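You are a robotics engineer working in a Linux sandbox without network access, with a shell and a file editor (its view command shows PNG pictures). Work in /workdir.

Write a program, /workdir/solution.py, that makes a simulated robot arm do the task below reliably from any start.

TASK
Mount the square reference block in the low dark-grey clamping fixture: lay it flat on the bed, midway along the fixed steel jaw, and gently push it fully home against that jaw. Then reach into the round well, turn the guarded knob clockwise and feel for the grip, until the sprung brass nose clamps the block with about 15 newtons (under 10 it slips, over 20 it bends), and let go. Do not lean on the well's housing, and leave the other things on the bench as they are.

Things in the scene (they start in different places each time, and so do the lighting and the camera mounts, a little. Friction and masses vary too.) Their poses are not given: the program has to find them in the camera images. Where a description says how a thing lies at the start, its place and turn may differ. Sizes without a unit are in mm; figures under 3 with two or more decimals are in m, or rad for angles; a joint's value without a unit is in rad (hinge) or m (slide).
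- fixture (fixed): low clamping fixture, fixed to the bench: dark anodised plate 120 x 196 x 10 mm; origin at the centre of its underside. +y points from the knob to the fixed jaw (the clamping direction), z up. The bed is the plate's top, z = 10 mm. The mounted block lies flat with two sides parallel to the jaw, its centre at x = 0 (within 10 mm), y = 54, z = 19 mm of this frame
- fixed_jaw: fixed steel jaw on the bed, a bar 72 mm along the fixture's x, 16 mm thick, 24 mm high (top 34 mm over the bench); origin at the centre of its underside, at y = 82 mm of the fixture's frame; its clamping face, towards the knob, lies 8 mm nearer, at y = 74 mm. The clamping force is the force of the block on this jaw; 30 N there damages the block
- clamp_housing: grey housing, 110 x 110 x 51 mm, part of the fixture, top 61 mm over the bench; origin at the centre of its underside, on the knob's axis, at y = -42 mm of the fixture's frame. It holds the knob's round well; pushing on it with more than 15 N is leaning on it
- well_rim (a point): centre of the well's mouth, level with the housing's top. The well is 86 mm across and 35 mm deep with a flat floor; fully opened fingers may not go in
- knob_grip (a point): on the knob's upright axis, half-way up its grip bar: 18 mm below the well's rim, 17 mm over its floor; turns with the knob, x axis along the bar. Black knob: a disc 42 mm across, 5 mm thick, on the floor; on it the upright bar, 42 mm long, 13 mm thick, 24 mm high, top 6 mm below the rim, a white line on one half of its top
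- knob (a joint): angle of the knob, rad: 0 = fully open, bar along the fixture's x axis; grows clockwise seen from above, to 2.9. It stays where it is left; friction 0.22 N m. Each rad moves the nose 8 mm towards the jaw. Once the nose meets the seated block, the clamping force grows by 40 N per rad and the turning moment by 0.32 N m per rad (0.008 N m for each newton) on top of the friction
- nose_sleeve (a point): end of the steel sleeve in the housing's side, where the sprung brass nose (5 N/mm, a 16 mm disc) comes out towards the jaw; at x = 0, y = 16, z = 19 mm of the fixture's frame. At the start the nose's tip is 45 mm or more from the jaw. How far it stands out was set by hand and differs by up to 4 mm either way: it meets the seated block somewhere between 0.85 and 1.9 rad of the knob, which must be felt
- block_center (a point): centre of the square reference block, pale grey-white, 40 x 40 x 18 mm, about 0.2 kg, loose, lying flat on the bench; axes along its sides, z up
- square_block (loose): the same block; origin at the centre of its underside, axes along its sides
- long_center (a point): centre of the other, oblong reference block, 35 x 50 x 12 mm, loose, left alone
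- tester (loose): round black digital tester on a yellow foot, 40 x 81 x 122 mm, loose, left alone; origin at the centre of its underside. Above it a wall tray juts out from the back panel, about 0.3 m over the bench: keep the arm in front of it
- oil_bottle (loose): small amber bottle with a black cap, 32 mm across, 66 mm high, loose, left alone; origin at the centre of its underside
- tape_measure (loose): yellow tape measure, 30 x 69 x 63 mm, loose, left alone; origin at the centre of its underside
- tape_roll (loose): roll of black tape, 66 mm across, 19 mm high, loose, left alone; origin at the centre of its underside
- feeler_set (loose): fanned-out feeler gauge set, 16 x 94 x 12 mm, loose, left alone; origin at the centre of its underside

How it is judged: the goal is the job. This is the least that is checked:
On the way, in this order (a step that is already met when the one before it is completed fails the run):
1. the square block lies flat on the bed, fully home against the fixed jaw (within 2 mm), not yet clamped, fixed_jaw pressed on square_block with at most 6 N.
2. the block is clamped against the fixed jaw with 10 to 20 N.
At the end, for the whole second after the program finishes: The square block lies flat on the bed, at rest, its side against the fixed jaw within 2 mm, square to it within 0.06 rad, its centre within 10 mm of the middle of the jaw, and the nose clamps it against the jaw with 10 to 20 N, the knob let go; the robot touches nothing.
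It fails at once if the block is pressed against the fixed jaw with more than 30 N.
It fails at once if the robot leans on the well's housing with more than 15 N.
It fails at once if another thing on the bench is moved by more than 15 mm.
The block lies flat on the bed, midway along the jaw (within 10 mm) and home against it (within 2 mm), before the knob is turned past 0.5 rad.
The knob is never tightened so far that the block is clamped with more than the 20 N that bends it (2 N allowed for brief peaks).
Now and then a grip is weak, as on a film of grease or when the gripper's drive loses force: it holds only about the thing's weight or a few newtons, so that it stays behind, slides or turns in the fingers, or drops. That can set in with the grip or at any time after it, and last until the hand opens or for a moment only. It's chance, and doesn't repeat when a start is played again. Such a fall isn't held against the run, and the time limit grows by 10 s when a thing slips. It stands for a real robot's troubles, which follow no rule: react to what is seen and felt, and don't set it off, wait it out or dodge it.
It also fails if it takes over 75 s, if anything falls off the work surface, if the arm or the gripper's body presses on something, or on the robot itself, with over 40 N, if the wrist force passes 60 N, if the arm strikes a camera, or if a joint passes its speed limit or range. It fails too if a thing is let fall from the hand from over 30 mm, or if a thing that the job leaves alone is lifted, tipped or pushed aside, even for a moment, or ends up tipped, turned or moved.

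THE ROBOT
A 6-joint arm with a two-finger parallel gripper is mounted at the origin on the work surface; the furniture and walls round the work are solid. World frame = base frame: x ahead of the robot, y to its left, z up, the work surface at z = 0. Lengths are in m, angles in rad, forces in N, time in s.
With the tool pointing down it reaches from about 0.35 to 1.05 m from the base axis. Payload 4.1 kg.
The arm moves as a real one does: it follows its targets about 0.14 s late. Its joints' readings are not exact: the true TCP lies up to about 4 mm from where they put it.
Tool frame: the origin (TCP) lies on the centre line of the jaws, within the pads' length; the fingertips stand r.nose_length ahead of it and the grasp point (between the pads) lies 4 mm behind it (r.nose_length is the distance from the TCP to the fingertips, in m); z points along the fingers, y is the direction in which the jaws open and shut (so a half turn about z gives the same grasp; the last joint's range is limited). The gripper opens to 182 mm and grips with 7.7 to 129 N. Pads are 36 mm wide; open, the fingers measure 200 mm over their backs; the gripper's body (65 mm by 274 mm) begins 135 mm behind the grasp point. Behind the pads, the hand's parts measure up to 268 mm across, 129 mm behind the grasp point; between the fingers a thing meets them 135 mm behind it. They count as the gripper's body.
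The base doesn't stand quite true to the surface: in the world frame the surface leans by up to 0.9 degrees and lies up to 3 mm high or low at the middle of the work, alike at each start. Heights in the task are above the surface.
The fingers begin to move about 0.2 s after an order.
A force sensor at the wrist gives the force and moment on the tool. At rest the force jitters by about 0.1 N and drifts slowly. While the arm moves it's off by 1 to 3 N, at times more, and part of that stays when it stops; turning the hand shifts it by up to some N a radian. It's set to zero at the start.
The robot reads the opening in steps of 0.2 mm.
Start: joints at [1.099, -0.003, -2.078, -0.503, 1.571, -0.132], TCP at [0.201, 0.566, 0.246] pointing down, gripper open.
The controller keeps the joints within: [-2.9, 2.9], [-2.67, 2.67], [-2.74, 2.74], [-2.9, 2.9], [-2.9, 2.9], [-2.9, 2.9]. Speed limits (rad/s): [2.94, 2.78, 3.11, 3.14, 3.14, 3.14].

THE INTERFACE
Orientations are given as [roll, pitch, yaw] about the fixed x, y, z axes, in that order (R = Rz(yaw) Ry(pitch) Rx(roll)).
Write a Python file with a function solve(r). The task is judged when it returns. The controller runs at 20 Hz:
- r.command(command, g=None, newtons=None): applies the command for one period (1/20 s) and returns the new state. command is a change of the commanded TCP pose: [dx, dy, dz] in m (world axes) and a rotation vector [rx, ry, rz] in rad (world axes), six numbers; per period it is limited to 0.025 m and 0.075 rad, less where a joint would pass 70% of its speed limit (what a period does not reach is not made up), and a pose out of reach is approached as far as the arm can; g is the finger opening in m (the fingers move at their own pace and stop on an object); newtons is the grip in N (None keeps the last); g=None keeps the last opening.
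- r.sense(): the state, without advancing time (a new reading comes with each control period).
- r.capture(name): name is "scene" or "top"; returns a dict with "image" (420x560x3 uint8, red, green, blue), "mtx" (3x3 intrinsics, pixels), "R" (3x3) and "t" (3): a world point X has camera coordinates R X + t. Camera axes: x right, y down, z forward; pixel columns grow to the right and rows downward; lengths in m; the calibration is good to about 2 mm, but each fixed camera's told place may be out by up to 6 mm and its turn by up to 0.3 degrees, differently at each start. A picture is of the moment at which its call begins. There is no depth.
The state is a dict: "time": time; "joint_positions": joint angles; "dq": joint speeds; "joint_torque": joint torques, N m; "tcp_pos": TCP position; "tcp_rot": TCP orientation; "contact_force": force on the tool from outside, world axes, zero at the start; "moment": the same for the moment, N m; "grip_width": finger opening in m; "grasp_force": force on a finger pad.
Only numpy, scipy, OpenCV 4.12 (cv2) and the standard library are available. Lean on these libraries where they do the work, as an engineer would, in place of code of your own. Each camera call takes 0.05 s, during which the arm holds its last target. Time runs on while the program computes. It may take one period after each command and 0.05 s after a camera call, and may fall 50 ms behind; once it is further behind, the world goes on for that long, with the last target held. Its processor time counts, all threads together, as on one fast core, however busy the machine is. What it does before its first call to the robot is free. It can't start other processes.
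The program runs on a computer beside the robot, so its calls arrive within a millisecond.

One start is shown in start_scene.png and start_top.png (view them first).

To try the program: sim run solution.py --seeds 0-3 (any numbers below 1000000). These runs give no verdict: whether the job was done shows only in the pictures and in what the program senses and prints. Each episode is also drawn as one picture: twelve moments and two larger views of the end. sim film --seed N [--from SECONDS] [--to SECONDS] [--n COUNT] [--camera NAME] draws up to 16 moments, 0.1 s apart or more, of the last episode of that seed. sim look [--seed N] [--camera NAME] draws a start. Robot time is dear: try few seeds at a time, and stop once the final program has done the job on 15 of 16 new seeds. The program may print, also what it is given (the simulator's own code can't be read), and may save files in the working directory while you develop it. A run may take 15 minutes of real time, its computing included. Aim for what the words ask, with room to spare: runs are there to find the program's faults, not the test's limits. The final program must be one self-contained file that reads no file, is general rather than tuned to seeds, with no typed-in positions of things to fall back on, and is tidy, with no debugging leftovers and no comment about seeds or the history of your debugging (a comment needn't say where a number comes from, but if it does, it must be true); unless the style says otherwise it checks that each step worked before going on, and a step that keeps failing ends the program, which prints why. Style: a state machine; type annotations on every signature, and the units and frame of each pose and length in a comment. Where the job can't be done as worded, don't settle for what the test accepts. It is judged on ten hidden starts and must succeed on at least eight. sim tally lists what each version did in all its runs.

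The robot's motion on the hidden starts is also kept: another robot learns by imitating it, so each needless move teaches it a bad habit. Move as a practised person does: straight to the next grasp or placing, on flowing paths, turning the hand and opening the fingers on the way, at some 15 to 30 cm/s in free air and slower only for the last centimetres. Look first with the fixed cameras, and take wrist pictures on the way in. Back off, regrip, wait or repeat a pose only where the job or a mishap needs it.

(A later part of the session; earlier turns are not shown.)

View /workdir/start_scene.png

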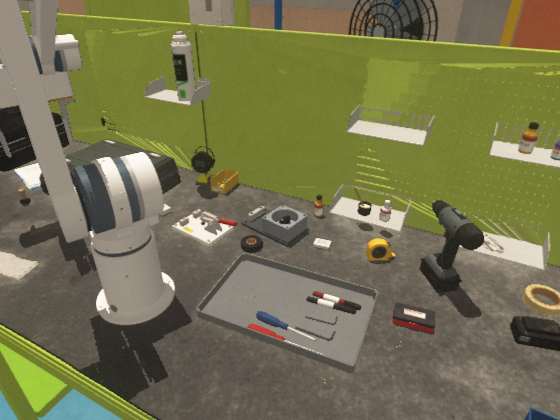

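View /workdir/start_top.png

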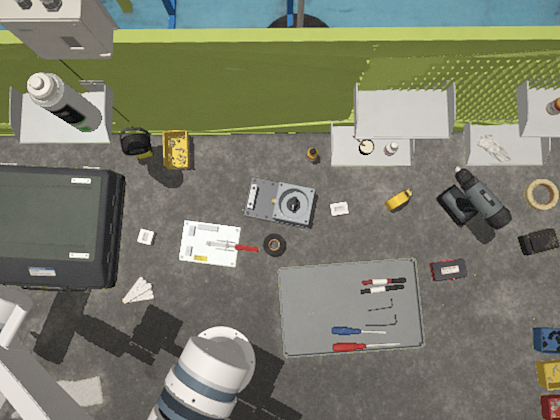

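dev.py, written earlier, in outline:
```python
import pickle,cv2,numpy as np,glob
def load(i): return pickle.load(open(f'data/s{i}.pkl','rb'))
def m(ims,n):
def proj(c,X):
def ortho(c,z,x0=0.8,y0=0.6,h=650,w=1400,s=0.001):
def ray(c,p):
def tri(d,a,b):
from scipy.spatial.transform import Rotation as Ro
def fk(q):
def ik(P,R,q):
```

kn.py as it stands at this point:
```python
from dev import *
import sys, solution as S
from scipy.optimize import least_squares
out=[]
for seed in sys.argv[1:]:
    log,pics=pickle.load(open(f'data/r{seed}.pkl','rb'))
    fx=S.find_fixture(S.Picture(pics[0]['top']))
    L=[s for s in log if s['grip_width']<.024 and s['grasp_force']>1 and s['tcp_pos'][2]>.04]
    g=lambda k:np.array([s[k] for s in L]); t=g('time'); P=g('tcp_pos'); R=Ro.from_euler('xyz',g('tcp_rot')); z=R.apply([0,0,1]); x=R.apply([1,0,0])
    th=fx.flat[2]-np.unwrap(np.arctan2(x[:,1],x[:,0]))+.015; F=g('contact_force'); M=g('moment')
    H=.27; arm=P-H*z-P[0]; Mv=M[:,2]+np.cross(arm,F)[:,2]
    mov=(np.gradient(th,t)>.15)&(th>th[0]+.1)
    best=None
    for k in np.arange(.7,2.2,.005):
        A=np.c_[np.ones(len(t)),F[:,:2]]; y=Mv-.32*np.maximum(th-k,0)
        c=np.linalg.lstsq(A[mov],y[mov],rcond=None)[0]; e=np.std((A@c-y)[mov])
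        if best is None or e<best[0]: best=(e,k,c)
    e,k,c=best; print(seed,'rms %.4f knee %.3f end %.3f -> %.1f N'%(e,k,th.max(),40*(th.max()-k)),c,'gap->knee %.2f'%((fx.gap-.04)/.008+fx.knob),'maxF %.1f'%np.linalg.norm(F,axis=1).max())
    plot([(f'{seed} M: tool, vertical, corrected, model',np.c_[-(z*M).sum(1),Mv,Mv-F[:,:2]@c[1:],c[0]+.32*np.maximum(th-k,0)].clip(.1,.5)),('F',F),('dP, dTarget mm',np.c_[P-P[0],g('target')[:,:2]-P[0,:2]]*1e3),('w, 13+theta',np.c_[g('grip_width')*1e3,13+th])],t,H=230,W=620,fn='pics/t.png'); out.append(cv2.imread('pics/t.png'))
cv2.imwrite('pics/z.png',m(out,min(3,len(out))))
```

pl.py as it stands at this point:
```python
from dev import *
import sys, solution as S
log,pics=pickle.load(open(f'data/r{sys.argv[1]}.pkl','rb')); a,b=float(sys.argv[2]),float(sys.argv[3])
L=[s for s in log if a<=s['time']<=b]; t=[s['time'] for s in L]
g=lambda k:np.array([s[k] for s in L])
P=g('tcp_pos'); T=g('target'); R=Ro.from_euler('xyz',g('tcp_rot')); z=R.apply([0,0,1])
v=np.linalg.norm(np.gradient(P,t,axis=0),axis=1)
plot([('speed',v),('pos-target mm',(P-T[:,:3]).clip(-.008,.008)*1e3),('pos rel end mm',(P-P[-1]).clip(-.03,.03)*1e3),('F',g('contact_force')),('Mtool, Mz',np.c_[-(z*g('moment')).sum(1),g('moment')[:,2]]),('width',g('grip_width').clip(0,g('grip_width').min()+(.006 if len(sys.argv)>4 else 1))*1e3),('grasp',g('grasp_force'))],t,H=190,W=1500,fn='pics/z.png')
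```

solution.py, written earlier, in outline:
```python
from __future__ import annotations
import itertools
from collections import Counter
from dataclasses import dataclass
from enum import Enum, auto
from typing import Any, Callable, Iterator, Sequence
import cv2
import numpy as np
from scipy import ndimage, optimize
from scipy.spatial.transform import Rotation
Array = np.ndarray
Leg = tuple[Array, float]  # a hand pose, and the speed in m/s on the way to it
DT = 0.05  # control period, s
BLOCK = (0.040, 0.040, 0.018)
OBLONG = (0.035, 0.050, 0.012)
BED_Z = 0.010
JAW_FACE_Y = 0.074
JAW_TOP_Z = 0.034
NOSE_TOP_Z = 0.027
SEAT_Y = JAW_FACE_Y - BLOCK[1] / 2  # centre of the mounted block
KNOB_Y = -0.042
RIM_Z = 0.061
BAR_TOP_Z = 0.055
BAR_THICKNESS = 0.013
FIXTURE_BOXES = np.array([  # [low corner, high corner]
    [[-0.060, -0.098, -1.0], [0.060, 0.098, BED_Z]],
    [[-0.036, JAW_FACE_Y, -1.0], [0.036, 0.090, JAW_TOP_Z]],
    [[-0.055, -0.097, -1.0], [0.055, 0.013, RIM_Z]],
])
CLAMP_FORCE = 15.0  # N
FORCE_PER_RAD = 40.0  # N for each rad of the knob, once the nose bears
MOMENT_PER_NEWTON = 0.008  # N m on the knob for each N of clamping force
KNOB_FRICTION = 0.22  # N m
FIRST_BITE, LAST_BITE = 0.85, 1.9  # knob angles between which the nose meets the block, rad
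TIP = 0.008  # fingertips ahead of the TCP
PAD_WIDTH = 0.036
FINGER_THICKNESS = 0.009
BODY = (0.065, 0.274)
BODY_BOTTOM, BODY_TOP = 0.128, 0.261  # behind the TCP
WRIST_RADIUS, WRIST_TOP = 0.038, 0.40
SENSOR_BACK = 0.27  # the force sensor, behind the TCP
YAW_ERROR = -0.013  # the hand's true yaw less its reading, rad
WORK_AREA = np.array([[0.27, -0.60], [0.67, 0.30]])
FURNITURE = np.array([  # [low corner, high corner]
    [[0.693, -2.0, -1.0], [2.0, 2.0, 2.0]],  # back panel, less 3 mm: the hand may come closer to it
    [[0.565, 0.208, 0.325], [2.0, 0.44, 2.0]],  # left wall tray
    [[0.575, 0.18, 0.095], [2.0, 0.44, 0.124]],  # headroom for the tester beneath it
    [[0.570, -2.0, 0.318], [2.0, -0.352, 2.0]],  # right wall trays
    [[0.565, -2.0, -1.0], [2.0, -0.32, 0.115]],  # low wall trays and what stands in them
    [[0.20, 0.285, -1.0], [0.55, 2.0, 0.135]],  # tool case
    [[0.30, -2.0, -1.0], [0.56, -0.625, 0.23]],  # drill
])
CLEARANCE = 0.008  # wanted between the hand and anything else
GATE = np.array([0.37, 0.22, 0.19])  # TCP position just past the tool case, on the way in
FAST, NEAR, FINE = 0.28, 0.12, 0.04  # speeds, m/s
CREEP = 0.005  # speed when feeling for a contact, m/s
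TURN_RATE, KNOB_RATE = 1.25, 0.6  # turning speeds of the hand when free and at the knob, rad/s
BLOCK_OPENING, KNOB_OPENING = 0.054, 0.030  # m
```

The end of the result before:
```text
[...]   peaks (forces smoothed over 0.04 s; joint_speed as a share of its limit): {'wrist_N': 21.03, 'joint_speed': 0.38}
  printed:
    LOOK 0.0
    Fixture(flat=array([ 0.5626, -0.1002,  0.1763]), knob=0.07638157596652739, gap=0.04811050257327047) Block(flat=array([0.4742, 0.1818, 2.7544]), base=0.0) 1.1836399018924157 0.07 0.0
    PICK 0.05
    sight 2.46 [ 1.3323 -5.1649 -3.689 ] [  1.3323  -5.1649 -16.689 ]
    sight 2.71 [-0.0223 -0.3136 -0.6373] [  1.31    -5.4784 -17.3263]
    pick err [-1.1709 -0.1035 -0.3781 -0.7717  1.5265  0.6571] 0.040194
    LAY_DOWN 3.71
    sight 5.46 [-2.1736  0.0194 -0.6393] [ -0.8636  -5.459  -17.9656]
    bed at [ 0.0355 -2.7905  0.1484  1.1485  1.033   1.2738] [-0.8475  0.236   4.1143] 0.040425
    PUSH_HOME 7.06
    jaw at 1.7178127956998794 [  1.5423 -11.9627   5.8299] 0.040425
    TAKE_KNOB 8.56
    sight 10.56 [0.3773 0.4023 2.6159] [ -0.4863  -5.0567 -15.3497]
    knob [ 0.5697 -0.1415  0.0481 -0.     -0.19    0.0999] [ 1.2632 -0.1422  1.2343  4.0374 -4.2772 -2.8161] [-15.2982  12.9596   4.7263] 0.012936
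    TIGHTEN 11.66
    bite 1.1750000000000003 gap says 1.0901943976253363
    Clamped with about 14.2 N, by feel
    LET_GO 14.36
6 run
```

```bash
cd /workdir; export OMP_NUM_THREADS=1 OPENBLAS_NUM_THREADS=1; python3 - <<'E'
from dev import *
import solution as S
for seed in (3,4,6,8,12,15):
    log,pics=pickle.load(open(f'data/r{seed}.pkl','rb'))
    Q=np.array([s['joint_positions'] for s in log]); print(seed,Q.min(0).round(2),Q.max(0).round(2))
    for p in pics[1:-1]:
        class R:
            def sense(s): return p['s']
        a=S.Arm(R()); a.target[5]=0; pose=a.pose; e=S.find_hand(S.Picture(p['top']),pose,p['s']['joint_positions'][0])
        v=fk(p['s']['joint_positions'])[2]@p['s']['dq']
        print('   %.2f'%p['s']['time'],pose.round(3),'off',None if e is None else (e*1000).round(1),'v',v.round(2))
E
python3 kn.py 3 4 6 8 12 15; cp pics/z.png pics/k.png; python3 pl.py 6 5.5 9.5 w
```

View /workdir/pics/k.png

View /workdir/pics/z.png

```text
3 [-1.01 -0.48 -2.74 -1.5   1.55 -1.88] [ 1.1   0.61 -2.03 -0.5   1.68  1.39]
   5.21 [ 0.45  -0.46   0.042  0.002 -0.119  0.839] off [-0.8 -6.8  0.1] v [ 0.12 -0.04 -0.02  0.01 -0.    0.02]
   5.51 [ 0.481 -0.472  0.04   0.003 -0.121  0.837] off [-0.9 -6.9 -0.1] v [ 0.12 -0.04 -0.01 -0.   -0.01  0.01]
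   9.21 [ 0.558 -0.01   0.09   0.083 -0.131  1.614] off [ 0.6 -6.7  0.6] v [ 0.05  0.13 -0.07  0.05 -0.01  0.2 ]
   13.46 [ 0.566 -0.068  0.09   0.022 -0.191  0.205] off [ 0.5 -6.7 -1. ] v [ 0.01 -0.06 -0.01  0.17 -0.02 -1.22]
   19.51 [ 0.563 -0.093  0.09  -0.001 -0.207 -1.731] off [ 0.4 -7.   0.4] v [-0.02  0.01  0.    0.01  0.04  0.01]
4 [-0.58 -0.37 -2.63 -1.41  1.53 -1.55] [ 1.1   0.47 -2.08 -0.5   1.57  1.15]
   3.58 [ 0.482 -0.196  0.096 -0.057 -0.063  0.872] off [-7.7 -1.2 -0.2] v [ 0.07 -0.25 -0.06 -0.02 -0.03 -0.12]
   3.88 [ 0.499 -0.236  0.071 -0.062 -0.068  0.853] off None v [ 0.04 -0.02 -0.13  0.02  0.02 -0.  ]
   6.42 [ 0.556 -0.053  0.085 -0.027 -0.098  1.3  ] off [-7.  -3.5 -0.3] v [ 0.07  0.1  -0.07 -0.01 -0.06  0.24]
   10.88 [ 0.544 -0.105  0.087 -0.007 -0.022 -0.048] off [-6.6 -2.8 -9. ] v [-0.   -0.06  0.    0.04  0.05 -1.24]
   15.28 [ 0.541 -0.127  0.089 -0.002 -0.003 -1.536] off [-7.6 -2.2 -9.5] v [-0.01  0.    0.01  0.01  0.04  0.03]
6 [-0.38 -0.35 -2.68 -1.22  1.57 -1.74] [ 1.1   0.41 -2.08 -0.5   1.57  1.12]
   3.04 [ 0.44   0.188  0.047  0.002 -0.009  1.731] off [ 0.4 -4.7  0.1] v [ 0.06  0.06 -0.05 -0.03  0.11  0.04]
   3.34 [ 0.468  0.207  0.041  0.    -0.     1.733] off [-0.  -4.8  0. ] v [ 0.13  0.07  0.    0.01 -0.03 -0.  ]
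   6.34 [ 0.532 -0.034  0.085  0.001 -0.002  1.506] off [-0.8 -4.3 -0.3] v [ 0.04 -0.1  -0.07  0.02  0.11 -0.12]
   11.19 [ 0.529 -0.106  0.086  0.003  0.002  0.063] off [-1.  -4.1 -0.4] v [ 0.   -0.06 -0.01 -0.    0.   -1.24]
   15.79 [ 0.531 -0.129  0.089 -0.003 -0.005 -1.519] off [-0.8 -4.1 -1.5] v [ 0.02  0.    0.03  0.03 -0.02  0.  ]
8 [-0.42 -0.36 -2.55 -1.46  1.53 -2.02] [ 1.1   0.42 -2.08 -0.5   1.65  0.94]
   2.41 [ 0.437  0.191  0.113 -0.025 -0.053  1.188] off [ 1.3 -5.2 -3.7] v [ 0.12 -0.08 -0.22 -0.03  0.05 -0.03]
   2.66 [ 0.464  0.184  0.078 -0.024 -0.065  1.185] off [ 1.3 -5.5 -4.4] v [ 0.06  0.01 -0.12  0.01 -0.04  0.01]
   5.41 [ 0.544 -0.05   0.083  0.009 -0.064  1.732] off [-0.8 -5.5 -5.2] v [ 0.04 -0.09 -0.08  0.01  0.    0.21]
   10.51 [ 0.561 -0.116  0.087  0.001 -0.166  0.449] off [-0.5 -5.  -1.2] v [ 0.01 -0.07 -0.01  0.2  -0.09 -1.23]
   15.41 [ 0.562 -0.14   0.088 -0.002 -0.193 -1.365] off [-0.7 -5.3 -2.6] v [-0.02  0.    0.    0.02  0.04  0.  ]
12 [-0.54 -0.37 -2.67 -1.75  1.49 -1.5 ] [ 1.1   0.57 -2.08 -0.5   1.63  1.78]
   3.46 [ 0.475 -0.169  0.099 -0.117 -0.124  0.846] off [-1.8 -0.3 -0.2] v [ 0.06 -0.24 -0.07 -0.02 -0.05 -0.13]
   3.76 [ 0.489 -0.21   0.073 -0.124 -0.133  0.826] off [-2.  -0.3 -0.6] v [ 0.02 -0.03 -0.13  0.02  0.02 -0.  ]
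   6.36 [ 0.575 -0.001  0.091 -0.053 -0.264  1.352] off [ 0.4 -1.5 -0.4] v [ 0.05  0.12 -0.07 -0.02 -0.05  0.28]
   11.46 [ 0.561 -0.052  0.086 -0.011 -0.198  0.082] off [-0.2 -0.4 -7.6] v [ 0.   -0.07 -0.01  0.28  0.05 -1.22]
   17.11 [ 0.559 -0.078  0.089 -0.001 -0.184 -2.088] off [-1.2 -0.7 -0.5] v [-0.02  0.    0.    0.01  0.05  0.01]
15 [-0.44 -0.4  -2.72 -1.69  1.57 -1.65] [ 1.1   0.54 -2.08 -0.5   1.75  2.06]
   3.43 [ 0.478  0.177  0.047  0.166 -0.086  0.597] off [-0.4 -0.1 -4.7] v [ 0.06  0.07 -0.05 -0.    0.12  0.03]
   3.73 [ 0.508  0.193  0.042  0.168 -0.082  0.599] off [-0.8 -0.3 -6.8] v [ 0.13  0.06  0.    0.01 -0.03  0.01]
   6.73 [ 0.575 -0.064  0.092  0.086 -0.28   1.29 ] off [-0.4  0.5 -0.2] v [ 0.07 -0.07 -0.06 -0.1  -0.09  0.22]
   12.43 [ 0.561 -0.132  0.088  0.02  -0.18  -0.101] off [-0.7  0.4 13.4] v [ 0.   -0.06 -0.    0.15  0.11 -1.23]
   18.33 [ 0.557 -0.151  0.089 -0.002 -0.154 -2.498] off [-0.9 -0.2 -0.8] v [-0.01  0.    0.01  0.01  0.04  0.01]
3 rms 0.0223 knee 1.420 end 1.784 -> 14.6 N [ 0.2224 -0.0026 -0.0018] gap->knee 1.18 maxF 48.3
4 rms 0.0094 knee 0.905 end 1.282 -> 15.1 N [ 0.2191 -0.0022  0.0013] gap->knee 0.86 maxF 6.9
6 rms 0.0090 knee 1.080 end 1.446 -> 14.7 N [ 0.2399 -0.0019 -0.0006] gap->knee 1.08 maxF 25.6
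8 rms 0.0198 knee 1.165 end 1.546 -> 15.2 N [ 0.187  -0.0007  0.0011] gap->knee 1.09 maxF 21.6
12 rms 0.0160 knee 1.520 end 1.886 -> 14.7 N [0.2371 0.0003 0.0019] gap->knee 1.44 maxF 25.6
15 rms 0.0160 knee 1.855 end 2.225 -> 14.8 N [ 0.2345 -0.0018  0.0001] gap->knee 1.80 maxF 25.3
```

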